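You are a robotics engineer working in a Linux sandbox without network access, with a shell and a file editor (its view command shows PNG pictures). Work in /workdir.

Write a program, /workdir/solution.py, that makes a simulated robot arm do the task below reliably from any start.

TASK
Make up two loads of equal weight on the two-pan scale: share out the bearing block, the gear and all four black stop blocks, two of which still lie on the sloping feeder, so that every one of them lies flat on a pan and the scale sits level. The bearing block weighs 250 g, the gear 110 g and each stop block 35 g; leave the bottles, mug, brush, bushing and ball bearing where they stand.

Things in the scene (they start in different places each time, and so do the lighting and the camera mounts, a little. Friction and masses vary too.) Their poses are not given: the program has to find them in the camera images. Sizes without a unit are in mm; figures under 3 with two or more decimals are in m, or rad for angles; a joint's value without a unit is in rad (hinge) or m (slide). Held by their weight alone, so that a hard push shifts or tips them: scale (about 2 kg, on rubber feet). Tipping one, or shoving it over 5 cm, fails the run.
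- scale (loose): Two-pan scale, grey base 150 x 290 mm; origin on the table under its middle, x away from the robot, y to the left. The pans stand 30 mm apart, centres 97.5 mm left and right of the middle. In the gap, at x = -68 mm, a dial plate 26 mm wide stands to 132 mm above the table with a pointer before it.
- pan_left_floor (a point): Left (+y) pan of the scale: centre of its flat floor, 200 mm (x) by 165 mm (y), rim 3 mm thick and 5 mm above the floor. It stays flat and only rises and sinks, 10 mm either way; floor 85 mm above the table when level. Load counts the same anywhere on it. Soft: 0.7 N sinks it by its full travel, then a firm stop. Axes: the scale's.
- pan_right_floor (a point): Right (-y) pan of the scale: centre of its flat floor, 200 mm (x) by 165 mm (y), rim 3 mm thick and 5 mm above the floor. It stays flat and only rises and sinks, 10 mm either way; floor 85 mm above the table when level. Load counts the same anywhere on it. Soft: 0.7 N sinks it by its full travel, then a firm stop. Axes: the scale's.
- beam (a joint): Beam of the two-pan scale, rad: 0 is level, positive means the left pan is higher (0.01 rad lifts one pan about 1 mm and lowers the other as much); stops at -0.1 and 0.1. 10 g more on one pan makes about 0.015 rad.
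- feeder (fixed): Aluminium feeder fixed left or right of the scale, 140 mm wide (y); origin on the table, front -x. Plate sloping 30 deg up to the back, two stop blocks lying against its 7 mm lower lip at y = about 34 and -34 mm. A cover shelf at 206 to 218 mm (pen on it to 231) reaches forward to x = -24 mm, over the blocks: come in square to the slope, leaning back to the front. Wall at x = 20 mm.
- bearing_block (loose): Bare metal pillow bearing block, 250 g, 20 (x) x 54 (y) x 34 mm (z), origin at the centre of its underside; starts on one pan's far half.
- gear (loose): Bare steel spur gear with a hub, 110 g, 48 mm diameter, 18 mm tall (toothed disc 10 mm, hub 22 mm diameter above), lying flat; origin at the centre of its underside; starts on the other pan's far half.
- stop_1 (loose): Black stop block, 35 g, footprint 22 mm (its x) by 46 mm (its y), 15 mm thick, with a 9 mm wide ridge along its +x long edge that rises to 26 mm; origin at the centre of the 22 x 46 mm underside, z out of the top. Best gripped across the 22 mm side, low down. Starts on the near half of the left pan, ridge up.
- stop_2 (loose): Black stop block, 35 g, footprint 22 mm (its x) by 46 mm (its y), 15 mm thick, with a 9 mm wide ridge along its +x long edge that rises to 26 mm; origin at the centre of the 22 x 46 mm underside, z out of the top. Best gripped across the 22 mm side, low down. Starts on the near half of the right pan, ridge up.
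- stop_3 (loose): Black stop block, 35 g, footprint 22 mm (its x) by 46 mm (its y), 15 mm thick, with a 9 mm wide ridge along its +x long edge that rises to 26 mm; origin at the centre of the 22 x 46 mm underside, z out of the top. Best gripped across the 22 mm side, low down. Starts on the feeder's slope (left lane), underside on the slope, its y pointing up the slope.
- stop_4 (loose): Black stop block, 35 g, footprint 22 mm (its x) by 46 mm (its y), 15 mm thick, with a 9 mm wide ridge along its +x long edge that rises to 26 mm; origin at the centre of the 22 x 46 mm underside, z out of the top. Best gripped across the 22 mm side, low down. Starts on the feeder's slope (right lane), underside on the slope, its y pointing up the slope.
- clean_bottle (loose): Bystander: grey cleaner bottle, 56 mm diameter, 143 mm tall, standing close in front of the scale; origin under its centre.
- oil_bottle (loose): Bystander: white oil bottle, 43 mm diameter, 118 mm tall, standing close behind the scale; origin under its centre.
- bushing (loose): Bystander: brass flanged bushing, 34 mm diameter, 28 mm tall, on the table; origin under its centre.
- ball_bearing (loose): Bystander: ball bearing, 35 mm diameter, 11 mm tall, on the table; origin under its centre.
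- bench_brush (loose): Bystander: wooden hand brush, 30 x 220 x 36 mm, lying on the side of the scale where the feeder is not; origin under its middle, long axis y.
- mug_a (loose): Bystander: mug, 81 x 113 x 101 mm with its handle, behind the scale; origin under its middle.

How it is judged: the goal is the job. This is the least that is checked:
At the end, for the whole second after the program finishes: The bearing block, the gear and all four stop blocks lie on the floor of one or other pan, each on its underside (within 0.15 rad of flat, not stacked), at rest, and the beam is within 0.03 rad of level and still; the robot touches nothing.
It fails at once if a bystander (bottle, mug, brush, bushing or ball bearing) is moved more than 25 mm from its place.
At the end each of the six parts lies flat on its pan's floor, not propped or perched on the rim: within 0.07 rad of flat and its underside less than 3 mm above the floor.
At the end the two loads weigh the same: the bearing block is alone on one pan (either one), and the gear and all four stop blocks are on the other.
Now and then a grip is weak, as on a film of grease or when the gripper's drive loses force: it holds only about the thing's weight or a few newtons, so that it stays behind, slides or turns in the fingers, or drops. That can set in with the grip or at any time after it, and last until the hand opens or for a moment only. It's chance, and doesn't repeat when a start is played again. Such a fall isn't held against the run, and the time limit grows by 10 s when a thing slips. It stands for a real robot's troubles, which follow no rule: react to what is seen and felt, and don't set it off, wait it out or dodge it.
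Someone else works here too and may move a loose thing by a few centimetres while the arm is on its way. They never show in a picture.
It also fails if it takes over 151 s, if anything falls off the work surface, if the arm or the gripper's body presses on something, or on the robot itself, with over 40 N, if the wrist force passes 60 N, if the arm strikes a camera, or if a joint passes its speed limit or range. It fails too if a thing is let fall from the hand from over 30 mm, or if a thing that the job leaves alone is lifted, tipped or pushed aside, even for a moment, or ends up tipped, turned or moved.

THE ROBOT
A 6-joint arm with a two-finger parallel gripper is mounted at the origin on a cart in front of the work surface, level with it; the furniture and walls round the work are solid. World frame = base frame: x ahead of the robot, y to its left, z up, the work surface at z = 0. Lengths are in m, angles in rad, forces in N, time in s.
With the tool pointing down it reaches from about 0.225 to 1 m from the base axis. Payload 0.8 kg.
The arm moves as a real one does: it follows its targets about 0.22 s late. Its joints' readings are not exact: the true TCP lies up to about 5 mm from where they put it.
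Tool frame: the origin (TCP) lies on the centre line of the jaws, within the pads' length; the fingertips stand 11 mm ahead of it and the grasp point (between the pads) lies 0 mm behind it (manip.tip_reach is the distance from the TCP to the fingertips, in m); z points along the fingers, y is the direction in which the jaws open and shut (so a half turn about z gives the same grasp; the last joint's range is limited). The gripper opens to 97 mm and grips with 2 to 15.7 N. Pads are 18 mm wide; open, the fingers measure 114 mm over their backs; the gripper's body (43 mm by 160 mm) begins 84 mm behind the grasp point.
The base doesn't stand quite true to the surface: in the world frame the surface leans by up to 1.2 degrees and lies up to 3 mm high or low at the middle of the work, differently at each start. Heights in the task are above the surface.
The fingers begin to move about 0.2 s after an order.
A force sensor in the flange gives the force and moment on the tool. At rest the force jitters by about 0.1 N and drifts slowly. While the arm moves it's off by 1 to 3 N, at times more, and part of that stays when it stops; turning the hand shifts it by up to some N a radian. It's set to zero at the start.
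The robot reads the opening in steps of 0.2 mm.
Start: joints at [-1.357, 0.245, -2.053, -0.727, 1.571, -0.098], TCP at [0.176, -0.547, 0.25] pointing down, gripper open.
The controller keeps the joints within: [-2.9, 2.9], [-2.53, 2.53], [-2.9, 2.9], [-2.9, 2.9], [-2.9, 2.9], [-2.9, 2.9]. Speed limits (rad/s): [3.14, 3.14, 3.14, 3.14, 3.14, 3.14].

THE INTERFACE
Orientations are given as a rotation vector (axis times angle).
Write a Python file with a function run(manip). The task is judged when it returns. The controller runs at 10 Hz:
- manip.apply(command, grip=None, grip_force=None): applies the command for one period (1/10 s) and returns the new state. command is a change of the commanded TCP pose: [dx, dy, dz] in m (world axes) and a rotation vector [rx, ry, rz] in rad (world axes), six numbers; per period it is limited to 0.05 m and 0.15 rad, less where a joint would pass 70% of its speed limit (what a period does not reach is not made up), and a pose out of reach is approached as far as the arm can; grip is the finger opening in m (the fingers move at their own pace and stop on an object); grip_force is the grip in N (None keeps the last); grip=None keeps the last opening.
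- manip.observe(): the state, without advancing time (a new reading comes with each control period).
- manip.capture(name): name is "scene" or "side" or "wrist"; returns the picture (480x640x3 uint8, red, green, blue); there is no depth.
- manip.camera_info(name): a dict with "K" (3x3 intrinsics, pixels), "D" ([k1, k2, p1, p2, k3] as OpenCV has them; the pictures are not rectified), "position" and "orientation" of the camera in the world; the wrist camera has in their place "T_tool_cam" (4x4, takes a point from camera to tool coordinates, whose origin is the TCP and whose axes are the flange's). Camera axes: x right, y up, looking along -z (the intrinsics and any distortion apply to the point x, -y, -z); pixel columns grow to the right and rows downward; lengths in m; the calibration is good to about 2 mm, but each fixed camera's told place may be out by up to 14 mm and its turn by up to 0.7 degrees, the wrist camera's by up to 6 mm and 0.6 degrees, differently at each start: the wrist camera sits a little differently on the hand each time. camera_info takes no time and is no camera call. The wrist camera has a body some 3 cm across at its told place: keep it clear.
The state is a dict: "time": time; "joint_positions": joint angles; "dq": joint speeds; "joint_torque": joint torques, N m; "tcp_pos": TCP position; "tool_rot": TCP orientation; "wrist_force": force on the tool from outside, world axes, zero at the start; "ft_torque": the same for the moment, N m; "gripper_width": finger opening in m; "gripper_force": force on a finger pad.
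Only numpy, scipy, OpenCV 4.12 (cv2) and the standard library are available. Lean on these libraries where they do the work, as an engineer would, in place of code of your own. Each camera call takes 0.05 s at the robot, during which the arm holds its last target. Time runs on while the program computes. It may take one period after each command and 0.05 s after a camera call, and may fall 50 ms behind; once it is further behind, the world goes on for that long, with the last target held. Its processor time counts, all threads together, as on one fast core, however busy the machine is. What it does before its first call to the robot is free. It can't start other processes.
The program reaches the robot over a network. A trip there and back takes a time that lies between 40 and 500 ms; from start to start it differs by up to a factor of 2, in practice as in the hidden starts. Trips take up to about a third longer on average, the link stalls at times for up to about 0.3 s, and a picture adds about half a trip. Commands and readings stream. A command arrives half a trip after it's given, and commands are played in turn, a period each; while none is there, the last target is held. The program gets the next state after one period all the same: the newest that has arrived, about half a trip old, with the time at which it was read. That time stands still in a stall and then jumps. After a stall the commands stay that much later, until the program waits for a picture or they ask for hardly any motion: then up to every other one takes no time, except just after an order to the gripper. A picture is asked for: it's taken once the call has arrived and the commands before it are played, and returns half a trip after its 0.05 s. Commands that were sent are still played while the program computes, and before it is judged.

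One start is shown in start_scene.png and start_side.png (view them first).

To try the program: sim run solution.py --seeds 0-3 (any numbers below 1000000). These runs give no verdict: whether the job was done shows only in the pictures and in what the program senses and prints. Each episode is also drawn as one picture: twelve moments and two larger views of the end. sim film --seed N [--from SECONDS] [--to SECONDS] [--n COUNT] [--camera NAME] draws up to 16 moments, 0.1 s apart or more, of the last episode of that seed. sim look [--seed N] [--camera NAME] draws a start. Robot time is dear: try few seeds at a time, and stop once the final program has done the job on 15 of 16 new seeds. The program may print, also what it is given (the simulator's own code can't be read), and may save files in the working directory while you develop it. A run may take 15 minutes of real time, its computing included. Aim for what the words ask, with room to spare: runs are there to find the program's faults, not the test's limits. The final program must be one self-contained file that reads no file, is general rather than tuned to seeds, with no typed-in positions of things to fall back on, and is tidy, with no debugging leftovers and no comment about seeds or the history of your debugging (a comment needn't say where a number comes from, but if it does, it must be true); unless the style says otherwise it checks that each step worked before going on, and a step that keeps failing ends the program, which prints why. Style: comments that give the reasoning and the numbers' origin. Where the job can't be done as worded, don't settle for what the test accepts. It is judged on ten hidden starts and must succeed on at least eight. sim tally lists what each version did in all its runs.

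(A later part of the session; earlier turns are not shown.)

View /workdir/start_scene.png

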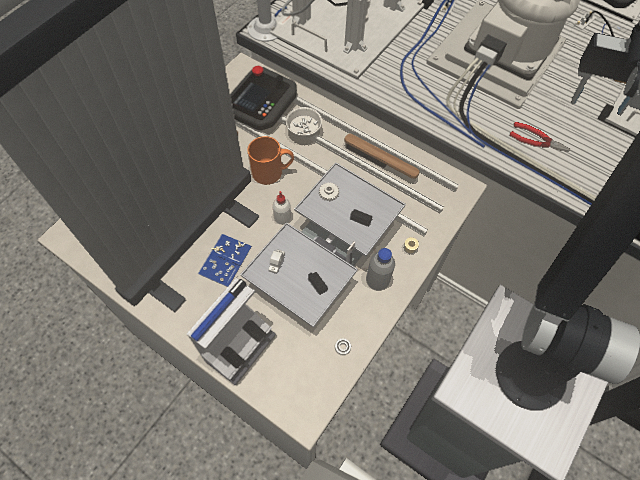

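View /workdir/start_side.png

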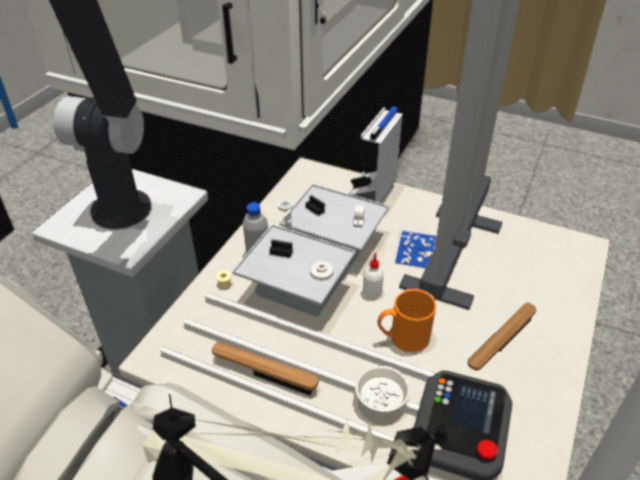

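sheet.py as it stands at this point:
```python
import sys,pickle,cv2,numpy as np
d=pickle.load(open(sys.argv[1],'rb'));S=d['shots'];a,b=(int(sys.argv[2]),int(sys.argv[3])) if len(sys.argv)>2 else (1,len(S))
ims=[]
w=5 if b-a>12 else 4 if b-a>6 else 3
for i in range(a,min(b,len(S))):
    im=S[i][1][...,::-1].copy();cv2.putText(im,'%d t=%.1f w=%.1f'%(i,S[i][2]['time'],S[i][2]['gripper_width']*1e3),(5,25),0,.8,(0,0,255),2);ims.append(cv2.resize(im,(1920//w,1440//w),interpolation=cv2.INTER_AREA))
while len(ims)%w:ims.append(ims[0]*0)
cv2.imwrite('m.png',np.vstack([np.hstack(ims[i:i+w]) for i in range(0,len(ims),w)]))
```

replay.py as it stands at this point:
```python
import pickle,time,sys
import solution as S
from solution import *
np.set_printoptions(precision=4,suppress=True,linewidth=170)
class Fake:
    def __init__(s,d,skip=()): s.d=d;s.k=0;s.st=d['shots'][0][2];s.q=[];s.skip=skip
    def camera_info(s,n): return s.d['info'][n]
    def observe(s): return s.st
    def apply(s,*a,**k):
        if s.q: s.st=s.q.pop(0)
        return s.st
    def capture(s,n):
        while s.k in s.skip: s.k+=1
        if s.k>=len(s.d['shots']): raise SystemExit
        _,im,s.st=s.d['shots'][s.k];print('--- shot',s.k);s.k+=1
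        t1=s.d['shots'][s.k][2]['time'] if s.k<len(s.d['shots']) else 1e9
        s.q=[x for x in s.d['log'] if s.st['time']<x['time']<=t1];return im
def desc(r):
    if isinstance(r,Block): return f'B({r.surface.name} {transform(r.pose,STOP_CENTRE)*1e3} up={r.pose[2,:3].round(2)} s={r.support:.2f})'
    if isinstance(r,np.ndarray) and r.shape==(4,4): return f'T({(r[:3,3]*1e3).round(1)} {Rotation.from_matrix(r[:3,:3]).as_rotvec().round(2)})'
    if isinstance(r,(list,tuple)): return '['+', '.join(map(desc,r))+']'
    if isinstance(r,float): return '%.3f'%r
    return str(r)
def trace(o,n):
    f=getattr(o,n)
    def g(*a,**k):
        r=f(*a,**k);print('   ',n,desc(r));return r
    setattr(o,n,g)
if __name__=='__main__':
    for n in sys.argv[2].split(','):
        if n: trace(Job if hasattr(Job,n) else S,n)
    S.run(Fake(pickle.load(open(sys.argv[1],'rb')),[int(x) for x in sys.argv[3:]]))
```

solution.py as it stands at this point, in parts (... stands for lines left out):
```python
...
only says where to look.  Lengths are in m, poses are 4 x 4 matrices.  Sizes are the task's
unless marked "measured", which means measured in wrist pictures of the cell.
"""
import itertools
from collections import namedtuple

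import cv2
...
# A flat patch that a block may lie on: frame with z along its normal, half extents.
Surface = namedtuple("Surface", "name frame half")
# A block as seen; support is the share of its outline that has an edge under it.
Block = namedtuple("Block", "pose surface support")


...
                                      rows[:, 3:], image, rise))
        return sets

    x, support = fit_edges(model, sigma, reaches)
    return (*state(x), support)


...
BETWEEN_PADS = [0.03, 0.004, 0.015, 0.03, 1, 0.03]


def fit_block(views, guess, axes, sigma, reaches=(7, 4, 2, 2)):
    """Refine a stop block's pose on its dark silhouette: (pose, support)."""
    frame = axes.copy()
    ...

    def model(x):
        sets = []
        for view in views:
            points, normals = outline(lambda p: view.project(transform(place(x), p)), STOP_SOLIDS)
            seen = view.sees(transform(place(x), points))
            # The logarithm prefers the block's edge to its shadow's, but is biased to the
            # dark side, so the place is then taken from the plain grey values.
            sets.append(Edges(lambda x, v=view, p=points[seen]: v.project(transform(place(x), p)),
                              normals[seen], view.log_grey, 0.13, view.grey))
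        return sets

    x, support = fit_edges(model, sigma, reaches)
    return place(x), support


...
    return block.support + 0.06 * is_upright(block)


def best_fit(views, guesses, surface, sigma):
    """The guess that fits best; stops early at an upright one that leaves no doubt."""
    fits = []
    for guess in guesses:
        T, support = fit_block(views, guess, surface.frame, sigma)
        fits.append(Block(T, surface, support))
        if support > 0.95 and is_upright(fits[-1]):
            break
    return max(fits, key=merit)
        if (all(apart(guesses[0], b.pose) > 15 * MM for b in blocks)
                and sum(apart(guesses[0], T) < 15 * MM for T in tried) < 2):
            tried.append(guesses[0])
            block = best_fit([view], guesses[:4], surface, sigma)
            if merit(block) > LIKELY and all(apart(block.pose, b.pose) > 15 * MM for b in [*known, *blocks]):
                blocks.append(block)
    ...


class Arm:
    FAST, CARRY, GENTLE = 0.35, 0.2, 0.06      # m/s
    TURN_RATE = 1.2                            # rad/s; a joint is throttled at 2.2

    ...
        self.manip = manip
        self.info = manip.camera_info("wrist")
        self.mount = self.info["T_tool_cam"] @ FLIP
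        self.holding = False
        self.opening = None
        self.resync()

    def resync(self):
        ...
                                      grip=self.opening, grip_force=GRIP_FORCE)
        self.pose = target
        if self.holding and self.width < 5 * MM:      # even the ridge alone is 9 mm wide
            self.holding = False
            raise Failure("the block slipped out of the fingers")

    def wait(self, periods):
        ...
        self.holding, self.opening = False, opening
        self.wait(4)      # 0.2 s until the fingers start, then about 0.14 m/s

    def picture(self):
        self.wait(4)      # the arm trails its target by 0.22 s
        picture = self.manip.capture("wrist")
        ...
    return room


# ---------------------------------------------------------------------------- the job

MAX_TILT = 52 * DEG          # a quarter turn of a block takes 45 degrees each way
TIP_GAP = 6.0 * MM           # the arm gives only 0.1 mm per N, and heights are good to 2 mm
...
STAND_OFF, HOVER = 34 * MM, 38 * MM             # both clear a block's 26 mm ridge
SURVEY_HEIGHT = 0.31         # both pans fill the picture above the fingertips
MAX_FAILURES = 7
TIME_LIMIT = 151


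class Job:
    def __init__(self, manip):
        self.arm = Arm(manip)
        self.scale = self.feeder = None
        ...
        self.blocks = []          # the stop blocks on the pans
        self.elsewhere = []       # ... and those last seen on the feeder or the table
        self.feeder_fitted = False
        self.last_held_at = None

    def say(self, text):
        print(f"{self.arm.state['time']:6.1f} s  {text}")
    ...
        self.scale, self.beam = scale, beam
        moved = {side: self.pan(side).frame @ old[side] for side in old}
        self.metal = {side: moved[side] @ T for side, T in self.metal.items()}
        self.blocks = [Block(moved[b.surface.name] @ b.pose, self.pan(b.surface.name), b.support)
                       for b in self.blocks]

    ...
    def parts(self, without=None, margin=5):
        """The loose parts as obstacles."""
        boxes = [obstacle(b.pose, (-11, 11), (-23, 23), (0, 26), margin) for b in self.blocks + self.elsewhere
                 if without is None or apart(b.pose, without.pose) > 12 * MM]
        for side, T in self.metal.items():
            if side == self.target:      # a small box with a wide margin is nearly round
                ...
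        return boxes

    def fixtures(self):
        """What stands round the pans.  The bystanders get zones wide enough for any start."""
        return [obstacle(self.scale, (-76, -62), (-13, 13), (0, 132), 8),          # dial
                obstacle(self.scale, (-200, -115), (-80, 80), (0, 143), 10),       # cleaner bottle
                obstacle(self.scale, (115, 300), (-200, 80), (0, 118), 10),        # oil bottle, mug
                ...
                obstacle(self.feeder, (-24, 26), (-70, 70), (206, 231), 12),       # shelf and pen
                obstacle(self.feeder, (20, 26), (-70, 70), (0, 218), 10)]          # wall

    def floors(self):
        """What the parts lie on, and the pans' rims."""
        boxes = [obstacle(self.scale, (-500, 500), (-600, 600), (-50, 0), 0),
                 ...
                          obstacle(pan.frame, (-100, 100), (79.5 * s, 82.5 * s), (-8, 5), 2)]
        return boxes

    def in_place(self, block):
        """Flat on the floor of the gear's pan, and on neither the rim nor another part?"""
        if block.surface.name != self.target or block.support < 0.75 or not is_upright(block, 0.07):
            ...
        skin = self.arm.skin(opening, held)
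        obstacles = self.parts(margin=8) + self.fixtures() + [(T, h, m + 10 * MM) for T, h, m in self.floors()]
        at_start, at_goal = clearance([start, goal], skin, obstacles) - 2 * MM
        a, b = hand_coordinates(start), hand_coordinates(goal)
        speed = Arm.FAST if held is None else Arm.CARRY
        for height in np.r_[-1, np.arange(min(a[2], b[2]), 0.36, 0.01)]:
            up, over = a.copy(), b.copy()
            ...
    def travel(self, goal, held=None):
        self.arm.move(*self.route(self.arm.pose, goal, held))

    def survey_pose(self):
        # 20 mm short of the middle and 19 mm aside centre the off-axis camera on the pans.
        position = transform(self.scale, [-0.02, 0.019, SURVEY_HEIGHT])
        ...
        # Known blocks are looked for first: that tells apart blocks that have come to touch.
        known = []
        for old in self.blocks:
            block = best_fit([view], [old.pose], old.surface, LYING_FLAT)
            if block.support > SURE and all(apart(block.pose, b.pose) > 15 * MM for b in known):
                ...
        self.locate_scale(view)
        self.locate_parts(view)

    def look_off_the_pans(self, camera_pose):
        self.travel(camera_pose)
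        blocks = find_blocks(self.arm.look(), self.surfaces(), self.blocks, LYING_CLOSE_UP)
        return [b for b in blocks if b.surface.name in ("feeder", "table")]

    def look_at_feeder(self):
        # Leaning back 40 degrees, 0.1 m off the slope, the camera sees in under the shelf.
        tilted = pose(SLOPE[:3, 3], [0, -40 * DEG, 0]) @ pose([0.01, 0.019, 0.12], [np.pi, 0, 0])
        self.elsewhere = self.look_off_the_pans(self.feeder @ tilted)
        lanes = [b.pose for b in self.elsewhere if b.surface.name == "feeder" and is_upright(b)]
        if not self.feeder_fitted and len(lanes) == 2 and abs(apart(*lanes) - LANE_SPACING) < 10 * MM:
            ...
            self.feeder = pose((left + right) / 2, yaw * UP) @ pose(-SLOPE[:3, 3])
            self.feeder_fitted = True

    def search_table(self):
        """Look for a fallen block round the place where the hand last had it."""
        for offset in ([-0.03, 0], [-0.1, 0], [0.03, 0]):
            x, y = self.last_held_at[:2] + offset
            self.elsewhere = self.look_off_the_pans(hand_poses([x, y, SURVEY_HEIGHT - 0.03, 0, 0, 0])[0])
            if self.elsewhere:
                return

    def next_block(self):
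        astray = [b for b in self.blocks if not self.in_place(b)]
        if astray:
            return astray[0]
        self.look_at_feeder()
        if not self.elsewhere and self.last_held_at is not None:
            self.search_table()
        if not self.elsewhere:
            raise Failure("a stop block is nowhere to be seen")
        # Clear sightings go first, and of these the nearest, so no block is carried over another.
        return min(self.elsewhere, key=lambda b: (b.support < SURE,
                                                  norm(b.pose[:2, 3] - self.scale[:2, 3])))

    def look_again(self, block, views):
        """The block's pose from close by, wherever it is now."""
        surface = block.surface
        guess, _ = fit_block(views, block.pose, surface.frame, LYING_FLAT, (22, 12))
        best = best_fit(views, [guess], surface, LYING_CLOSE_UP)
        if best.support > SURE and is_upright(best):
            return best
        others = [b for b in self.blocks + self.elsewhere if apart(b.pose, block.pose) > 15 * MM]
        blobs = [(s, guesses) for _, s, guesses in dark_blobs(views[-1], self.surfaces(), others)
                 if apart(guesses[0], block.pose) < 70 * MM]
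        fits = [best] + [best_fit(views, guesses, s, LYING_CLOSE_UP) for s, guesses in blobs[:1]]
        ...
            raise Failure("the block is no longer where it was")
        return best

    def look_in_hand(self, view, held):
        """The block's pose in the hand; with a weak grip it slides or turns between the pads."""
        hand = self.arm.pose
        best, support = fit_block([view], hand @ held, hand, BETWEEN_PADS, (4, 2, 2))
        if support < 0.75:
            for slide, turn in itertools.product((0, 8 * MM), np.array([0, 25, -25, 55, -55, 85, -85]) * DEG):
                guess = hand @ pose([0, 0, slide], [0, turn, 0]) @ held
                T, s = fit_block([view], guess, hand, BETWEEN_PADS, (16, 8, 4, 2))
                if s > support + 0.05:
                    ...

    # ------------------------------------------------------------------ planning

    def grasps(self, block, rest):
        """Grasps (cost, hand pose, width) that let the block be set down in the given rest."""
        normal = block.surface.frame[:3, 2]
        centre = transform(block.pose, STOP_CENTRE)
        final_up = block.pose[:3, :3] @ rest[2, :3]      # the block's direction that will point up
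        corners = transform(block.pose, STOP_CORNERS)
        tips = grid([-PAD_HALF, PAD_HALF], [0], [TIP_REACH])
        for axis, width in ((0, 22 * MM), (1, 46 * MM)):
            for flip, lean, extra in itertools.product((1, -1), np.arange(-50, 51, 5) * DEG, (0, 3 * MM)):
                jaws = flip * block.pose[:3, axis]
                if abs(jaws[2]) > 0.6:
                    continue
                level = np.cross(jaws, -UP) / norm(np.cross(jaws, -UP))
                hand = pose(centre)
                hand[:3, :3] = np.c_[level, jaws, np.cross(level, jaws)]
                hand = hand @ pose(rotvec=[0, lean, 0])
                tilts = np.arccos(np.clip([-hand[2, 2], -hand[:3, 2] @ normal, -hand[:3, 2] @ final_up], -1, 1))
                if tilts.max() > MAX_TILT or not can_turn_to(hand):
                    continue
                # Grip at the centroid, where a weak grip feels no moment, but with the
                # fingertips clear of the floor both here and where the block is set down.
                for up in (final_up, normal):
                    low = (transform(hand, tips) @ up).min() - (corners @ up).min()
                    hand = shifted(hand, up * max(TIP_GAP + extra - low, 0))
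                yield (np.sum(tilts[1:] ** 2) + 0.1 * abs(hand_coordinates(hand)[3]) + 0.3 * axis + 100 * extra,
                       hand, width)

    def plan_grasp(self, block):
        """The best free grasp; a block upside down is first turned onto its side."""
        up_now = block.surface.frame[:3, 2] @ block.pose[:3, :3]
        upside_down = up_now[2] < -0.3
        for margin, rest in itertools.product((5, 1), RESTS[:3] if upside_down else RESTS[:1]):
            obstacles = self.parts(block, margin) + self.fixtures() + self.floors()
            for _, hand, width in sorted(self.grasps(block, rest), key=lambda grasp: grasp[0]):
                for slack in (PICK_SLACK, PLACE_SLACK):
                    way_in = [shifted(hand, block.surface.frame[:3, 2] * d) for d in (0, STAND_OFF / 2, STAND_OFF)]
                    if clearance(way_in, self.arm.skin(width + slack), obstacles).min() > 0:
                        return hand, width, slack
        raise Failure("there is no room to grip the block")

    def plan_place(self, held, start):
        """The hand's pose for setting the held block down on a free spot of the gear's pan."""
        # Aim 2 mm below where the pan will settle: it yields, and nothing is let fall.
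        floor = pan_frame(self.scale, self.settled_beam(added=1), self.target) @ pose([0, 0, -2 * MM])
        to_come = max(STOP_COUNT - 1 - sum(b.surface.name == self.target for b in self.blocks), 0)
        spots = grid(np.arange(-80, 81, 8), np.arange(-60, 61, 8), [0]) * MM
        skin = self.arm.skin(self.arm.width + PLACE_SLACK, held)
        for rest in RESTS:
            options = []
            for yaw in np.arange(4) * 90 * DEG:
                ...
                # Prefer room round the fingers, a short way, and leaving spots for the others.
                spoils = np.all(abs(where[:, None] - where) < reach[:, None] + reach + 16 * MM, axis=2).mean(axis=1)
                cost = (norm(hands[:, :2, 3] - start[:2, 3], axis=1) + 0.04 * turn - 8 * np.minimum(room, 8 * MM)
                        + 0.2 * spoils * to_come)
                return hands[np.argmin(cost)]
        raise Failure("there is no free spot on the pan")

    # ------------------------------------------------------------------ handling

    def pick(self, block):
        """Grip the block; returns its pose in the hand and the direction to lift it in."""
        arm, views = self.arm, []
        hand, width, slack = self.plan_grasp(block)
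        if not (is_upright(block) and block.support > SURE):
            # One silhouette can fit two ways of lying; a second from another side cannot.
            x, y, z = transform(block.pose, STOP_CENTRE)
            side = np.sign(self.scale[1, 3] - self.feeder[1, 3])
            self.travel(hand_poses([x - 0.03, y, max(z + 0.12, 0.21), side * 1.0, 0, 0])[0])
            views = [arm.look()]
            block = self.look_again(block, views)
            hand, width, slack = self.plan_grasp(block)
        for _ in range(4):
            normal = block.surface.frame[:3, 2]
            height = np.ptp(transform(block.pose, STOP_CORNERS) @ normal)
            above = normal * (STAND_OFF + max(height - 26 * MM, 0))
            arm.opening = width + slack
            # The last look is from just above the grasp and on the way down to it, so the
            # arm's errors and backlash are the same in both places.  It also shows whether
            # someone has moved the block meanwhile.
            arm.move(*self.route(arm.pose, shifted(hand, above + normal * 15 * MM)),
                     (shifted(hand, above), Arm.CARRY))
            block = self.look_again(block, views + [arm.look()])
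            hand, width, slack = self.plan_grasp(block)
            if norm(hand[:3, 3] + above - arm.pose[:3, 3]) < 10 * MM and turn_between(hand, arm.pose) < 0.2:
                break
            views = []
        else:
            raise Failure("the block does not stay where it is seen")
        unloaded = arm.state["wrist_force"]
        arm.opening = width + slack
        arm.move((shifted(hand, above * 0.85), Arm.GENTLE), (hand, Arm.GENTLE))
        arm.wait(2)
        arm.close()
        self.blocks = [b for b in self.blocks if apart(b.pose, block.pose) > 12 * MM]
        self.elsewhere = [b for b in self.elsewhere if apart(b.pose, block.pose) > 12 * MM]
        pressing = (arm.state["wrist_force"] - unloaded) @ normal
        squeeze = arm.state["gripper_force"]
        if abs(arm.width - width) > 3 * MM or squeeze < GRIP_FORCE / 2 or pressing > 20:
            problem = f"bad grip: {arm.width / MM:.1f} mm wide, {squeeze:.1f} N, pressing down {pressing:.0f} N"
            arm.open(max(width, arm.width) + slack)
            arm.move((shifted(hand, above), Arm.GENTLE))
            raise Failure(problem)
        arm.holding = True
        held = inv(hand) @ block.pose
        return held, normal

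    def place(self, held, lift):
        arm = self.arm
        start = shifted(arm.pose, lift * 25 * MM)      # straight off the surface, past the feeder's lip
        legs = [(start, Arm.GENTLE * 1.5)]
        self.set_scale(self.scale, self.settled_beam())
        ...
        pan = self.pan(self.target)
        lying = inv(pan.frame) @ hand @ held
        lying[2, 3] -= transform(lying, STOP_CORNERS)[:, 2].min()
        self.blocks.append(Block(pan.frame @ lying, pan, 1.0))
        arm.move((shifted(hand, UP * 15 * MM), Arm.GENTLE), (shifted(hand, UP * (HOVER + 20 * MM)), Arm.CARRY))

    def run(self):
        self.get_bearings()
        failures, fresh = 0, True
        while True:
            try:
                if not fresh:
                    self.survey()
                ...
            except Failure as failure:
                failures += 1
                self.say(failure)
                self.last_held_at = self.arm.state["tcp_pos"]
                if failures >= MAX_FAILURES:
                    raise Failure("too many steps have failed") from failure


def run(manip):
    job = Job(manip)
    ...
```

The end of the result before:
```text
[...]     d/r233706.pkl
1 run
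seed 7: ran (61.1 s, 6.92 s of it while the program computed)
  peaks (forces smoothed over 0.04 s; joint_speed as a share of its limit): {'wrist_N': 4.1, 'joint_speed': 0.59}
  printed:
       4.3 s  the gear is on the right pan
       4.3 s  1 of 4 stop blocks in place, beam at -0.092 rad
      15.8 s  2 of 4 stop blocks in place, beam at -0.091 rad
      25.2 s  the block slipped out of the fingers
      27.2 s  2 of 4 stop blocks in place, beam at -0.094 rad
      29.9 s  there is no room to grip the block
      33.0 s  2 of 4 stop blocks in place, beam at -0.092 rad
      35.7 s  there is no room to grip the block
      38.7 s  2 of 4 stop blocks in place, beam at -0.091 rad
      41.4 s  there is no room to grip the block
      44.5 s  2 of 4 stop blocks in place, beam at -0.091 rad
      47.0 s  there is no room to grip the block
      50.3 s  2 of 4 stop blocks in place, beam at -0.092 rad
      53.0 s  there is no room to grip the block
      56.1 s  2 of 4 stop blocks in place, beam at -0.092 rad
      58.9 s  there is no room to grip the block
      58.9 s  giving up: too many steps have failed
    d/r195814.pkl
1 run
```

```bash
cd /workdir; python3 sheet.py d/r233706.pkl 8 17; cp m.png m0.png; python3 sheet.py d/r195814.pkl 5 9;  python3 replay.py d/r233706.pkl find_blocks,look_again | cut -c1-260 | sed -n 20,52p; python3 replay.py d/r195814.pkl find_blocks,look_again | cut -c1-260 | sed -n 10,30p
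```

View /workdir/m0.png

View /workdir/m.png

```text
--- shot 8
    look_again B(feeder [ 526.4935 -249.4856   59.3495] up=[-0.03  0.5   0.87] s=1.00)
  31.3 s  the block slipped out of the fingers
--- shot 9
    find_blocks []
  33.0 s  2 of 4 stop blocks in place, beam at +0.099 rad
--- shot 10
    find_blocks [B(feeder [ 516.1847 -318.1364   57.631 ] up=[-0.01  0.5   0.87] s=1.00)]
--- shot 11
    look_again B(feeder [ 520.0089 -321.2144   57.9052] up=[-0.01  0.5   0.87] s=1.00)
--- shot 12
--- shot 13
    find_blocks []
  47.1 s  3 of 4 stop blocks in place, beam at +0.049 rad
--- shot 14
    find_blocks []
--- shot 15
    find_blocks [B(table [ 399.8372 -227.1592    4.8781] up=[-1.    0.01  0.02] s=1.00)]
  51.9 s  there is no room to grip the block
--- shot 16
    find_blocks []
  53.6 s  3 of 4 stop blocks in place, beam at +0.051 rad
--- shot 17
    find_blocks []
--- shot 18
    find_blocks [B(table [ 399.0916 -227.5405    2.9797] up=[-1.    0.01  0.01] s=1.00)]
  58.6 s  there is no room to grip the block
--- shot 19
    find_blocks []
  60.5 s  3 of 4 stop blocks in place, beam at +0.049 rad
--- shot 20
    find_blocks [B(table [ 411.6389 -230.5545   14.2957] up=[-0.02  1.    0.01] s=0.71)]
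--- shot 21
    find_blocks []
  15.8 s  2 of 4 stop blocks in place, beam at -0.091 rad
--- shot 5
    find_blocks [B(feeder [571.1978 345.9316  66.5711] up=[0.01 0.5  0.87] s=0.96), B(feeder [573.6205 280.2308  70.0956] up=[0.   0.5  0.87] s=0.99)]
--- shot 6
    look_again B(feeder [573.8004 277.3039  69.5812] up=[-0.01  0.5   0.87] s=0.97)
  25.2 s  the block slipped out of the fingers
--- shot 7
    find_blocks []
  27.2 s  2 of 4 stop blocks in place, beam at -0.094 rad
--- shot 8
    find_blocks [B(table [572.1905 206.0692  13.7202] up=[-0.02  0.01  1.  ] s=1.00), B(feeder [569.3243 343.8484  64.9701] up=[0.01 0.5  0.87] s=1.00)]
  29.9 s  there is no room to grip the block
--- shot 9
    find_blocks []
  33.0 s  2 of 4 stop blocks in place, beam at -0.092 rad
--- shot 10
    find_blocks [B(table [571.4915 208.301   13.2814] up=[-0.02  0.01  1.  ] s=1.00), B(feeder [568.3149 346.1527  64.3467] up=[0.01 0.5  0.87] s=0.98)]
  35.7 s  there is no room to grip the block
--- shot 11
    find_blocks []
```

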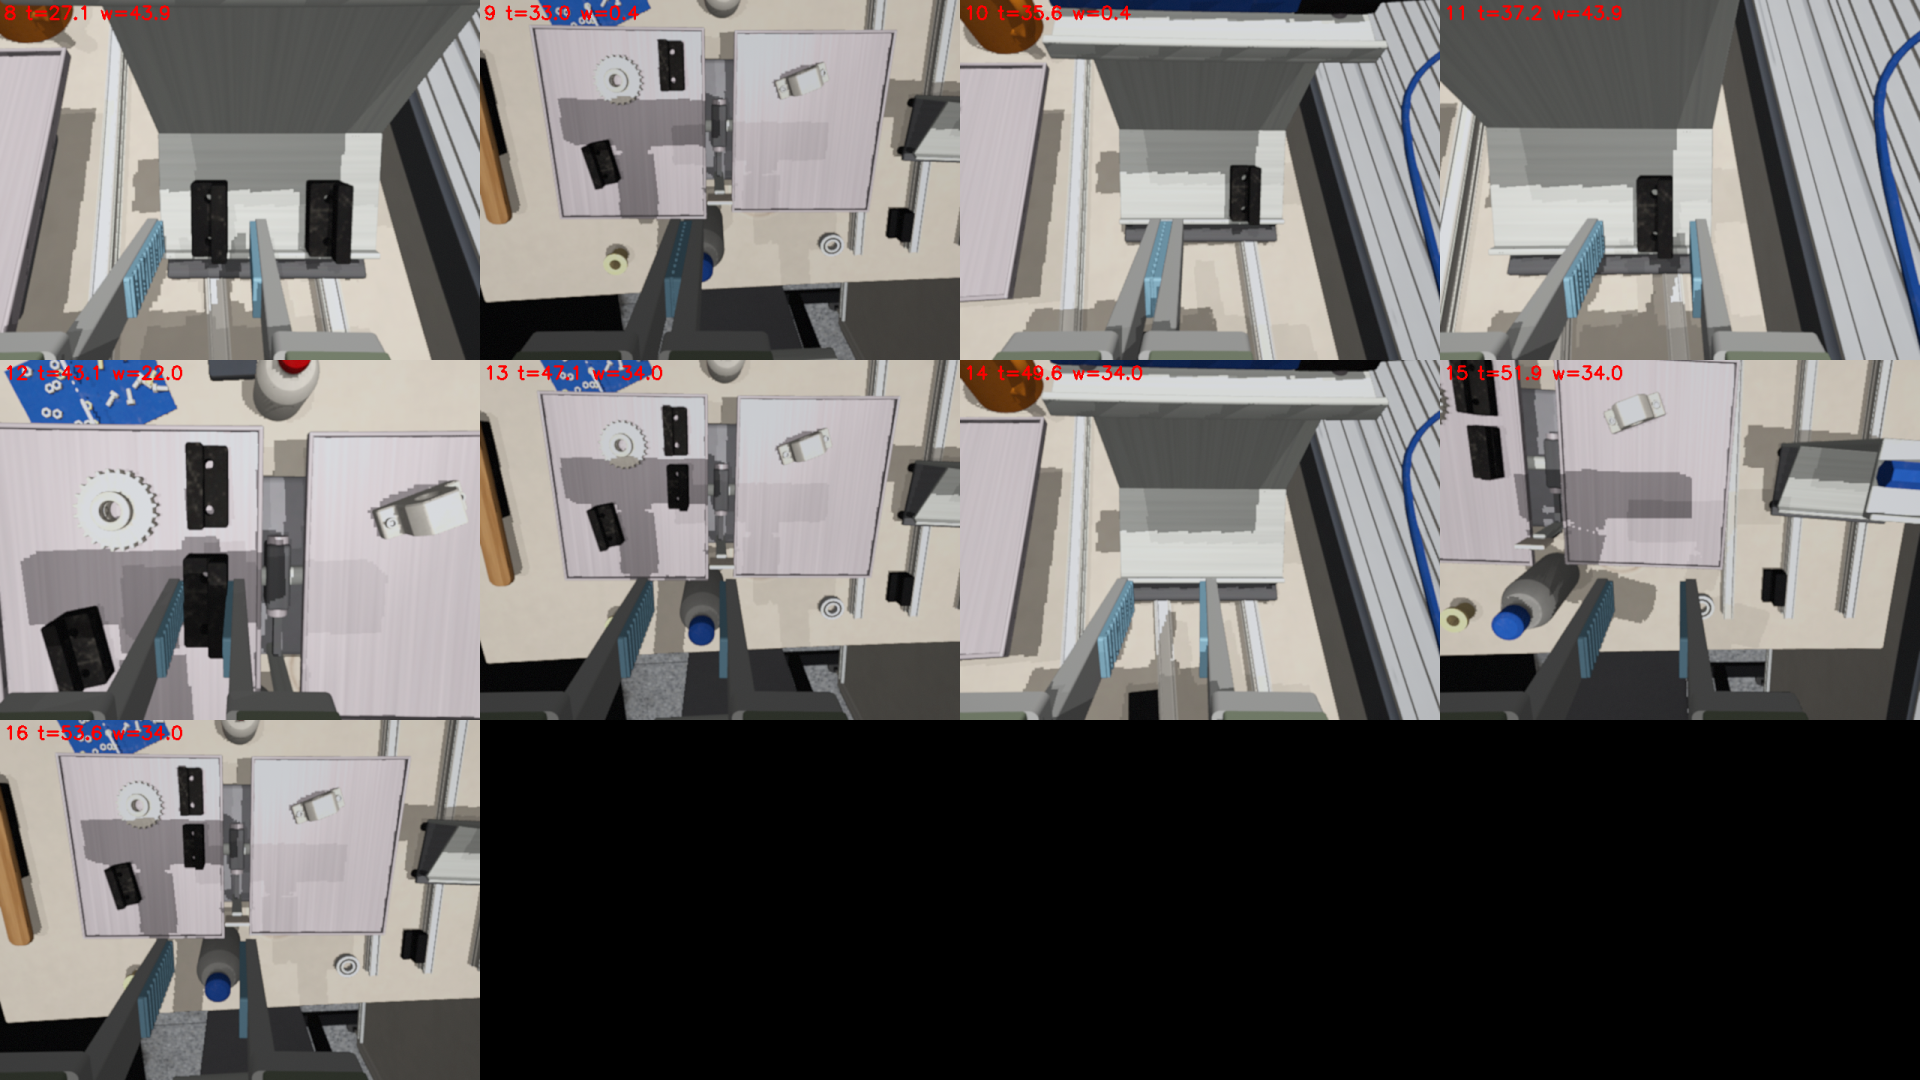

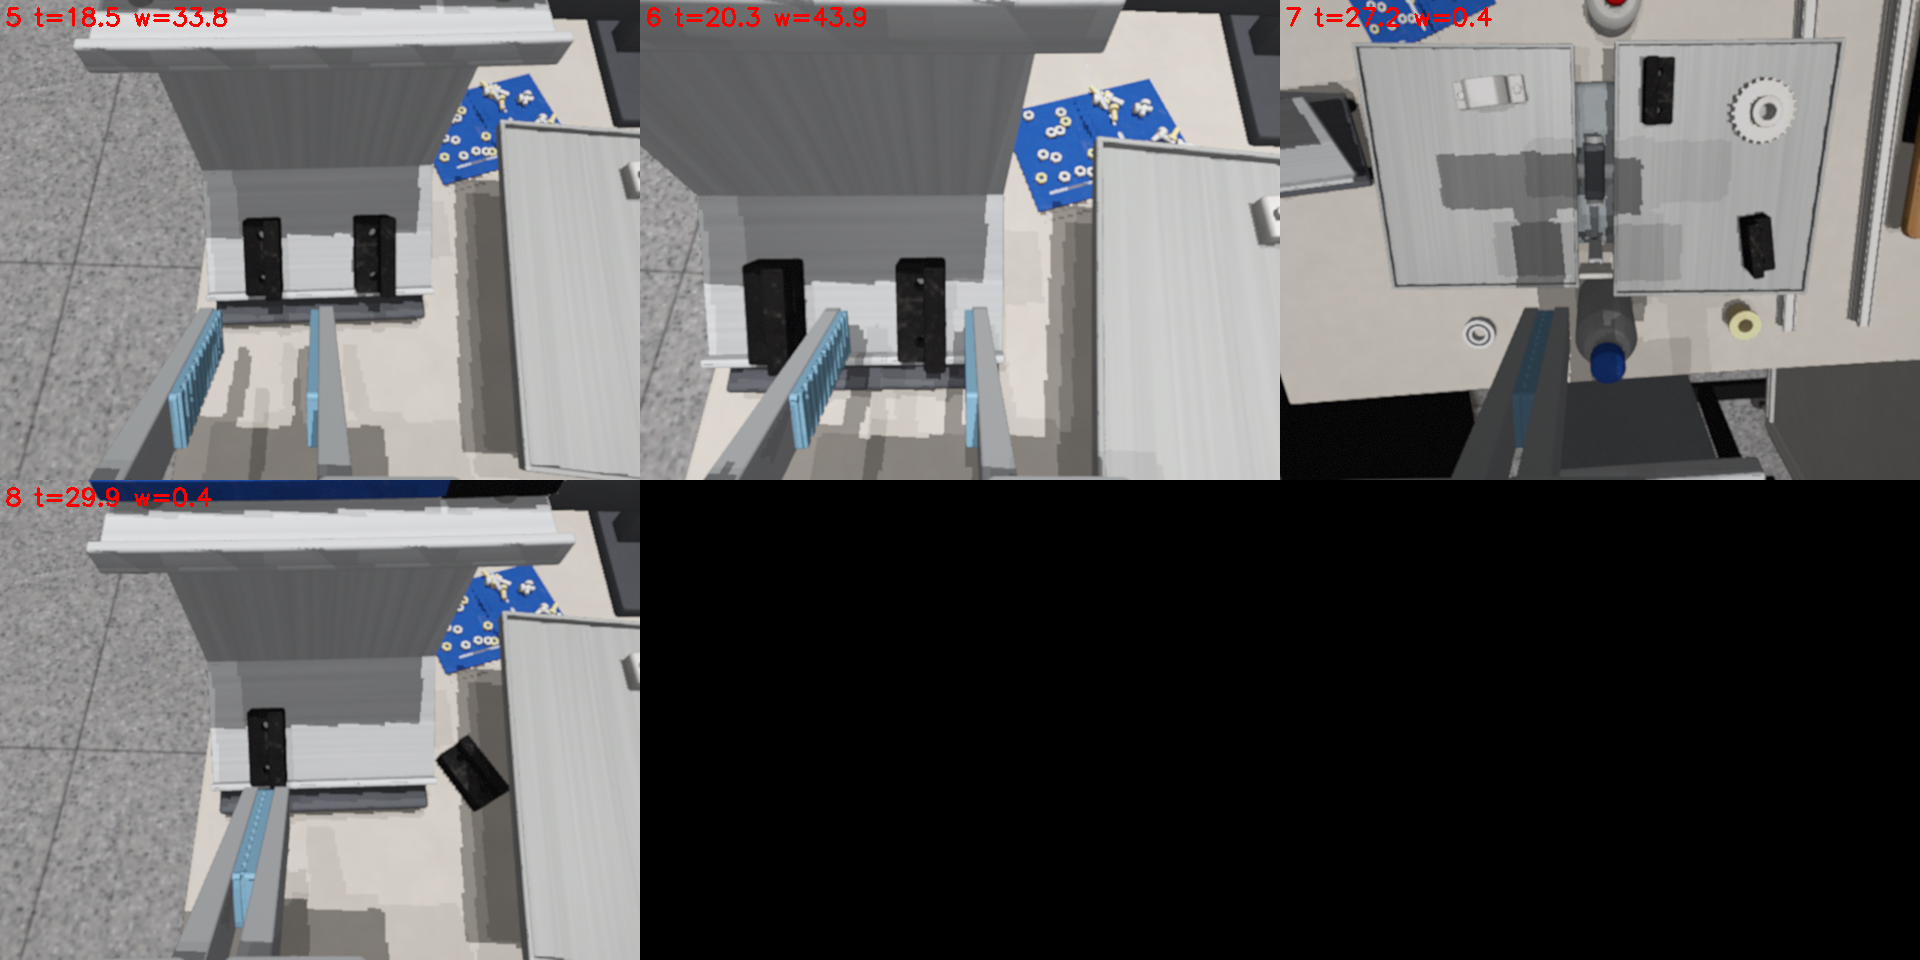

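```bash
cd /workdir; python3 - <<'E'
exec(open('ed.py').read())
def between(a,b,new):
    global s
    i=s.index(a);j=s.index(b,i);s=s[:i]+new+s[j:]
between("    def floors(self):","    def in_place(",'''    def floors(self, without=None):
        """The pans' rims and what the parts lie on, but for the surface named."""
        boxes = {"table": obstacle(self.scale, (-500, 500), (-600, 600), (-50, 0), 0),
                 "base": obstacle(self.scale, (-75, 75), (-145, 145), (0, 60), 4),
                 "feeder": obstacle(self.feeder @ SLOPE, (-28, 52), (-70, 70), (-45, 0), 2)}
        for pan in self.pans():
            boxes[pan.name] = obstacle(pan.frame, (-100, 100), (-82.5, 82.5), (-12, 0), 2)
            for s in (1, -1):
                boxes[pan.name, "x", s] = obstacle(pan.frame, (97 * s, 100 * s), (-82.5, 82.5), (-8, 5), 2)
                boxes[pan.name, "y", s] = obstacle(pan.frame, (-100, 100), (79.5 * s, 82.5 * s), (-8, 5), 2)
        return [box for name, box in boxes.items() if name != without]

''')
rep('''        """What stands round the pans.  The bystanders get zones wide enough for any start."""
        return [obstacle(''','''        """What stands round the pans.  The bottles, the mug and the partition are not located:
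        the hand keeps out of the strips in front of and behind the scale where they stand."""
        return [*self.small_bystanders,
                obstacle(''')
rep("        self.last_held_at = None\n","        self.small_bystanders = []      # the bushing or ball bearing, if near a fallen block\n")
rep("                self.last_held_at = self.arm.state[\"tcp_pos\"]\n","")
rep('''        a, b = hand_coordinates(start), hand_coordinates(goal)
''','''        if clearance(goal, skin, self.fixtures())[0] < -5 * MM:
            raise Failure("there is no room for the hand")
        a, b = hand_coordinates(start), hand_coordinates(goal)
''')
rep('''    def survey_pose(self):''','''    def vantage(self, position, heading):
        """A pose to look straight down from, raised until the hand is clear of everything."""
        poses = hand_poses([[*position[:2], z, heading, 0, 0] for z in np.arange(position[2], 0.36, 0.01)])
        clear = clearance(poses, self.arm.skin(0.07), self.fixtures()) > 5 * MM
        return poses[np.argmax(clear) if clear.any() else -1]

    def survey_pose(self):''')
between("    def look_off_the_pans(","    def look_at_feeder(",'''    def look_off_the_pans(self, hand):
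        self.travel(hand)
        view = self.arm.look()
        blocks = find_blocks(view, self.surfaces(), self.blocks, LYING_CLOSE_UP)
        self.elsewhere = [b for b in blocks if b.surface.name in ("feeder", "table")]

''')
rep("self.elsewhere = self.look_off_the_pans(self.feeder @ tilted)","self.look_off_the_pans(self.feeder @ tilted)")
between("    def search_table(self):","    def look_again(",'''    def search_table(self):
        """Look for a fallen block below the way from the feeder to the pans."""
        side = np.sign(self.feeder[1, 3] - self.scale[1, 3])
        for x, y in ((-0.12, 0.26), (-0.02, 0.21), (-0.15, 0.05)):
            position = transform(self.scale, [x, side * y, SURVEY_HEIGHT - 0.04])
            self.look_off_the_pans(self.vantage(position, heading_of(self.scale)))
            if self.elsewhere:
                return

    def next_block(self):
        """A block that is not yet in place and can be gripped, or else one that is in its way."""
        astray = [b for b in self.blocks if not self.in_place(b)]
        if not astray:
            self.look_at_feeder()
            if not self.elsewhere:
                self.search_table()
            # Clear sightings first, and of these the nearest, so none is carried over another.
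            astray = sorted(self.elsewhere,
                            key=lambda b: (b.support < SURE, norm(b.pose[:2, 3] - self.scale[:2, 3])))
        if not astray:
            raise Failure("a stop block is nowhere to be seen")
        neighbours = sorted((b for b in self.blocks if 15 * MM < apart(b.pose, astray[0].pose) < 60 * MM),
                            key=lambda b: apart(b.pose, astray[0].pose))
        for block in astray + neighbours:
            with contextlib.suppress(Failure):
                self.plan_grasp(block)
                return block
        raise Failure("there is no room to grip the block")

''')
rep("import itertools\n","import contextlib\nimport itertools\n")
between("    def grasps(self, block, rest):","    def plan_place(",'''    def grasps(self, block, rest):
        """The Grasps after which the block can be set down in the given rest."""
        normal = block.surface.frame[:3, 2]
        centre = transform(block.pose, STOP_CENTRE)
        corners = transform(block.pose, STOP_CORNERS)
        tips = grid([-PAD_HALF, PAD_HALF], [0], [TIP_REACH])
        for axis, width in ((0, 22 * MM), (1, 46 * MM)):
            # The jaws stay parallel to the surface; squeezing straightens a block that leans.
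            across = block.pose[:3, axis]
            if abs(across @ normal) > 0.5:
                continue
            level = across - (across @ normal) * normal
            level /= norm(level)
            squeezed = pose(centre, np.cross(across, level)) @ pose(-centre) @ block.pose
            final_up = squeezed[:3, :3] @ rest[2, :3]      # the direction that will point up
            for jaws, lean, extra in itertools.product((level, -level), np.arange(-50, 51, 5) * DEG, (0, 3 * MM)):
                ahead = np.cross(jaws, -UP) / norm(np.cross(jaws, -UP))
                hand = pose(centre)
                hand[:3, :3] = np.c_[ahead, jaws, np.cross(ahead, jaws)]
                hand = hand @ pose(rotvec=[0, lean, 0])
                tilts = np.arccos(np.clip(-np.array([UP, normal, final_up]) @ hand[:3, 2], -1, 1))
                if tilts.max() > MAX_TILT or not can_turn_to(hand):
                    continue
                # Grip at the centroid, where a weak grip feels no moment, but with the
                # fingertips clear of the floor both where the block is set down and here.
                for up, points in ((final_up, transform(squeezed, STOP_CORNERS)), (normal, corners)):
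                    low = (transform(hand, tips) @ up).min() - (points @ up).min()
                    hand = shifted(hand, up * max(TIP_GAP + extra - low, 0))
                cost = np.sum(tilts[1:] ** 2) + 0.1 * abs(hand_coordinates(hand)[3]) + 0.3 * axis + 100 * extra
                yield Grasp(cost, hand, inv(hand) @ squeezed, width, width + PICK_SLACK)
                yield Grasp(cost + 0.2, hand, inv(hand) @ squeezed, width, width + PLACE_SLACK)

    def plan_grasp(self, block):
        """The best free grasp; a block upside down is first turned onto its side."""
        normal = block.surface.frame[:3, 2]
        upside_down = normal @ block.pose[:3, 2] < -0.3
        grasps = sorted((g for rest in (RESTS[1:3] if upside_down else RESTS[:1]) for g in self.grasps(block, rest)),
                        key=lambda g: g.cost)
        for margin in (5, 1):
            # The block itself tells best where its floor is, and the grasps allow for that.
            obstacles = self.parts(block, margin) + self.fixtures() + self.floors(block.surface.name)
            for grasp in grasps:
                way_in = [shifted(grasp.hand, normal * d) for d in np.linspace(0, STAND_OFF, 4)]
                if clearance(way_in, self.arm.skin(grasp.opening), obstacles).min() > 0:
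                    return grasp
        raise Failure("there is no room to grip the block")

''')
rep("class Job:\n",'''# held is the block's pose in the hand; width is that of the block between the pads.
Grasp = namedtuple("Grasp", "cost hand held width opening")


class Job:
''')
rep("TIME_LIMIT = 151\n\n\n","TIME_LIMIT, TIME_PER_SLIP, TIME_PER_ROUND = 151, 10, 14\n\n")
between("    def pick(self, block):","    def place(self",'''    def pick(self, block):
        """Grip the block; returns its pose in the hand and the direction to lift it in."""
        arm, views = self.arm, []
        fallen = block.surface.name == "table" or not is_upright(block) or block.support < SURE
        if fallen:
            # One silhouette can fit two ways of lying; a second from another side cannot.
            position = transform(block.pose, STOP_CENTRE) + [-0.03, 0, 0.12]
            self.travel(self.vantage(position, np.sign(self.scale[1, 3] - self.feeder[1, 3]) * 0.8))
            views = [arm.look()]
            block = self.look_again(block, views)
            if block.surface.name == "table":
                self.small_bystanders = find_small_bystander(views[0], block)
        grasp = self.plan_grasp(block)
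        for _ in range(4):
            normal = block.surface.frame[:3, 2]
            height = np.ptp(transform(block.pose, STOP_CORNERS) @ normal)
            above = normal * (STAND_OFF + max(height - 26 * MM, 0))
            arm.opening = grasp.opening
            # The last look is from just above the grasp and on the way down to it, so the
            # arm's errors and backlash are the same in both places.  It also shows whether
            # someone has moved the block meanwhile.
            arm.move(*self.route(arm.pose, shifted(grasp.hand, above + normal * 15 * MM)),
                     (shifted(grasp.hand, above), Arm.CARRY))
            block = self.look_again(block, views, arm.look())
            grasp = self.plan_grasp(block)
            if (norm(grasp.hand[:3, 3] + above - arm.pose[:3, 3]) < 10 * MM
                    and turn_between(grasp.hand, arm.pose) < 0.2):
                break
        else:
            raise Failure("the block does not stay where it is seen")

        unloaded = arm.state["wrist_force"]
        arm.opening = grasp.opening
        arm.move((shifted(grasp.hand, above * 0.85), Arm.GENTLE),
                 (shifted(grasp.hand, normal * 10 * MM * fallen), Arm.GENTLE))
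        if fallen:      # there may be anything beside it
            arm.feel_towards(grasp.hand)
        arm.wait(2)
        arm.close()
        self.forget(block)
        pressing, squeeze = (arm.state["wrist_force"] - unloaded) @ normal, arm.state["gripper_force"]
        if abs(arm.width - grasp.width) > 3 * MM or squeeze < GRIP_FORCE / 2 or pressing > 20:
            problem = f"bad grip: {arm.width / MM:.1f} mm wide, {squeeze:.1f} N, pressing down {pressing:.0f} N"
            arm.open(max(grasp.opening, arm.width + 6 * MM))
            arm.move((shifted(grasp.hand, above), Arm.GENTLE))
            raise Failure(problem)
        arm.holding = True
        return inv(arm.pose) @ grasp.hand @ grasp.held, normal

''')
rep("block = self.look_again(block, views)\n","block = self.look_again(block, [], views[0])\n")
between("    def look_again(self","    def look_in_hand(",'''    def look_again(self, block, earlier, view):
        """The block's pose from close by, wherever it is now.

        Earlier views only help to judge how it lies: they carry other errors of the arm."""
        surface = block.surface
        guess, _ = fit_block(view, block.pose, surface.frame, LYING_FLAT, (22, 12))
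        fits = [Block(*fit_block(view, guess, surface.frame, LYING_CLOSE_UP), surface)]
        if fits[0].support < 0.92 or not is_upright(fits[0]):
            others = [b for b in self.blocks + self.elsewhere if apart(b.pose, block.pose) > 15 * MM]
            guesses = [(surface, [guess])] + [(s, poses) for _, s, poses in dark_blobs(view, self.surfaces(), others)
                                              if apart(poses[0], block.pose) < 70 * MM][:1]
            for sigma in (LYING_CLOSE_UP, LYING_ANYHOW):      # it may lean on the rim or on a part
                fits += [Block(*fit_block(view, T, s.frame, sigma), s) for s, poses in guesses for T in poses]
                if max(map(merit, fits)) > 0.92:
                    break
        fits = [fit for fit in sorted(fits, key=merit, reverse=True)[:4] if merit(fit) > LIKELY]
        if not fits:
            raise Failure("the block is no longer where it was")
        best = max(fits, key=lambda fit: merit(fit) + sum(
            fit_block(v, fit.pose, fit.surface.frame, LYING_CLOSE_UP, (16, 8, 4, 2))[1] for v in earlier))
        self.forget(block)
        (self.blocks if best.surface.name in (LEFT, RIGHT) else self.elsewhere).append(best)
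        return best

    def forget(self, block):
        self.blocks = [b for b in self.blocks if b is not block]
        self.elsewhere = [b for b in self.elsewhere if b is not block]

''')
# single-view fit_block, Block field order
rep('Block = namedtuple("Block", "pose surface support")','Block = namedtuple("Block", "pose support surface")')
rep("Block(moved[b.surface.name] @ b.pose, self.pan(b.surface.name), b.support)","Block(moved[b.surface.name] @ b.pose, b.support, self.pan(b.surface.name))")
rep("Block(pan.frame @ lying, pan, 1.0)","Block(pan.frame @ lying, 1.0, pan)")
rep("def fit_block(views,","def fit_block(view,")
between("        sets = []\n        for view in views:","    x, support = fit_edges(model, sigma, reaches)\n    return place",'''        points, normals = outline(lambda p: view.project(transform(place(x), p)), STOP_SOLIDS)
        seen = view.sees(transform(place(x), points))
        if seen.sum() < 0.4 * len(seen):
            return []
        # The logarithm prefers the block's edge to its shadow's, but is biased to the
        # dark side, so the place is then taken from the plain grey values.
        return [Edges(lambda x: view.project(transform(place(x), points[seen])),
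                      normals[seen], view.log_grey, 0.13, view.grey)]

''')
rep("def best_fit(views,","def best_fit(view,")
rep('''        T, support = fit_block(views, guess, surface.frame, sigma)
        fits.append(Block(T, surface, support))
        if support > 0.95''','''        fits.append(Block(*fit_block(view, guess, surface.frame, sigma), surface))
        if fits[-1].support > 0.95''')
s=s.replace("best_fit([view],","best_fit(view,").replace("fit_block([view],","fit_block(view,")
rep('''                 if without is None or apart(b.pose, without.pose) > 12 * MM]''','''                 if b is not without]''')
rep('''    def picture(self):''','''    def feel_towards(self, goal):
        """Creep to a pose, but stop 2 mm short of anything that is met.

        The force is known some 0.7 s late; at 4 mm/s it builds up to less than 30 N."""
        self.wait(5)
        way, unloaded = goal[:3, 3] - self.pose[:3, 3], self.state["wrist_force"]
        steps = max(int(norm(way) / (0.4 * MM)), 1)
        for k in range(steps + 7):
            self.step(shifted(self.pose, way / steps * (k < steps)))
            if (unloaded - self.state["wrist_force"]) @ way / norm(way) > 5:
                self.move((shifted(self.pose, -way / norm(way) * 4 * MM), Arm.GENTLE))
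                return

    def picture(self):''')
rep("Creep to a pose, but stop 2 mm short of anything that is met.","Creep to a pose, but back off from anything that is met.")
rep('''# ---------------------------------------------------------------------------- the job
''','''def find_small_bystander(view, block):
    """Obstacles for the bushing or the ball bearing (both 35 mm across) if near a block on the table."""
    step, half = 2 * MM, np.array([0.03, 0.03])
    frame = pose(transform(block.pose, STOP_CENTRE))
    covered = view.hidden.copy()
    view.paint(covered, [transform(block.pose, STOP_CORNERS)], 4)
    top, covered = (view.top_view(image, frame, half + 0.07, step) for image in (view.blueness, covered))
    odd = np.clip(abs(top - np.median(top)) / 0.02, 0, 1) * (covered == 0)
    score, T = match_shape(odd, step, lambda x, y: ringed(np.hypot(x, y) - 17 * MM, 3 * MM, 8 * MM), half, [0])
    return [obstacle(frame @ T, (-8, 8), (-8, 8), (-10, 8), 15)] if score > 0.55 else []


# ---------------------------------------------------------------------------- the job
''')
rep('''                        + 0.2 * spoils * to_come)
''','''                        + 0.2 * spoils * to_come)
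                for block in self.blocks:      # a fallen block needs room for a leaning hand
                    if not self.in_place(block):
                        cost += 3 * np.maximum(0.09 - norm(hands[:, :2, 3] - block.pose[:2, 3], axis=1), 0)
''')
rep("            self.holding = False\n            raise","            self.holding, self.slips = False, self.slips + 1\n            raise")
rep("        self.holding = False\n        self.opening = None\n","        self.holding, self.slips = False, 0\n        self.opening = None\n")
rep('''        while True:
            try:''','''        while self.arm.state["time"] < TIME_LIMIT + TIME_PER_SLIP * self.arm.slips - TIME_PER_ROUND:
            try:''')
rep('''from failure
''','''from failure
        raise Failure("there is no time for another round")
''')
rep("FAST, CARRY, GENTLE = 0.35, 0.2, 0.06","FAST, CARRY, GENTLE = 0.35, 0.25, 0.06")
save()
E
python3 replay.py d/r233706.pkl look_again,next_block,plan_grasp,vantage 2>&1| cut -c1-200 | sed -n 1,60p
```

```text
--- shot 0
--- shot 1
   4.0 s  the gear is on the left pan
   4.0 s  1 of 4 stop blocks in place, beam at +0.106 rad
    plan_grasp [0.035, T([495.5 -65.3  85.2] [-3.09  0.54 -0.  ]), T([-0.3  1.5 17.1] [-2.21  2.21 -0.02]), 0.022, 0.044]
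    next_block B(-1 [495.4234 -65.1918  78.5678] up=[0.01 0.02 1.  ] s=1.00)
    plan_grasp [0.035, T([495.5 -65.3  85.2] [-3.09  0.54 -0.  ]), T([-0.3  1.5 17.1] [-2.21  2.21 -0.02]), 0.022, 0.044]
--- shot 2
    look_again B(-1 [495.4501 -67.9447  82.7384] up=[0.01 0.02 1.  ] s=1.00)
    plan_grasp [0.035, T([495.5 -68.   89.4] [-3.08  0.54 -0.  ]), T([-0.3  1.5 17.1] [-2.21  2.21 -0.02]), 0.022, 0.044]
--- shot 3
  12.6 s  the block slipped out of the fingers
--- shot 4
  14.4 s  the scale's pans were not found
--- shot 5
  18.8 s  0 of 4 stop blocks in place, beam at +0.092 rad
--- shot 6
    plan_grasp [0.071, T([ 517.1 -247.3   69.5] [ 2.93 -0.15  1.07]), T([-3.2 -1.5 18.1] [2.13 2.13 0.19]), 0.022, 0.044]
    next_block B(feeder [ 521.0291 -247.5756   62.7097] up=[-0.02  0.5   0.87] s=1.00)
    plan_grasp [0.071, T([ 517.1 -247.3   69.5] [ 2.93 -0.15  1.07]), T([-3.2 -1.5 18.1] [2.13 2.13 0.19]), 0.022, 0.044]
--- shot 7
    look_again B(feeder [ 524.3874 -249.0188   58.8938] up=[-0.02  0.5   0.87] s=1.00)
    plan_grasp [0.071, T([ 520.4 -248.7   65.7] [ 2.93 -0.15  1.07]), T([-3.2 -1.5 18.1] [2.13 2.13 0.19]), 0.022, 0.044]
--- shot 8
    look_again B(feeder [ 526.4865 -249.4804   59.3524] up=[-0.03  0.5   0.86] s=1.00)
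    plan_grasp [0.071, T([ 522.5 -249.2   66.2] [ 2.93 -0.15  1.07]), T([-3.2 -1.5 18.1] [2.13 2.13 0.19]), 0.022, 0.044]
  31.3 s  the block slipped out of the fingers
--- shot 9
  33.0 s  2 of 4 stop blocks in place, beam at +0.100 rad
--- shot 10
    plan_grasp [0.071, T([ 511.9 -317.7   65.3] [ 2.93 -0.14  1.07]), T([-3.2 -1.5 18.1] [2.13 2.13 0.19]), 0.022, 0.044]
    next_block B(feeder [ 515.8741 -317.9756   58.4434] up=[-0.01  0.5   0.87] s=1.00)
    plan_grasp [0.071, T([ 511.9 -317.7   65.3] [ 2.93 -0.14  1.07]), T([-3.2 -1.5 18.1] [2.13 2.13 0.19]), 0.022, 0.044]
--- shot 11
    look_again B(feeder [ 519.907  -321.2587   58.2848] up=[-0.02  0.5   0.87] s=1.00)
    plan_grasp [0.071, T([ 516.  -321.    65.1] [ 2.93 -0.14  1.07]), T([-3.2 -1.5 18.1] [2.13 2.13 0.19]), 0.022, 0.044]
--- shot 12
--- shot 13
  47.1 s  3 of 4 stop blocks in place, beam at +0.049 rad
--- shot 14
    vantage T([ 427.7 -231.7  264.2] [ 3.14 -0.08  0.  ])
--- shot 15
  51.9 s  there is no room to grip the block
--- shot 16
  53.6 s  3 of 4 stop blocks in place, beam at +0.051 rad
--- shot 17
    vantage T([ 428.  -228.5  262.5] [ 3.14 -0.08  0.  ])
--- shot 18
  58.6 s  there is no room to grip the block
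--- shot 19
  60.5 s  3 of 4 stop blocks in place, beam at +0.049 rad
--- shot 20
    plan_grasp [1.231, T([ 402.  -230.7   14.4] [-2.89 -0.01 -1.2 ]), T([14.1 -1.5 14.5] [-1.77 -1.77  0.72]), 0.022, 0.044]
    next_block B(table [ 411.6389 -230.5545   14.2957] up=[-0.02  1.    0.01] s=0.71)
    vantage T([ 381.6 -230.6  134.3] [2.89 1.22 0.  ])
--- shot 21
    look_again B(table [ 399.8209 -228.3162    2.3041] up=[-1.    0.01  0.01] s=1.00)
  65.9 s  there is no room to grip the block
--- shot 22
  68.2 s  3 of 4 stop blocks in place, beam at +0.050 rad
```

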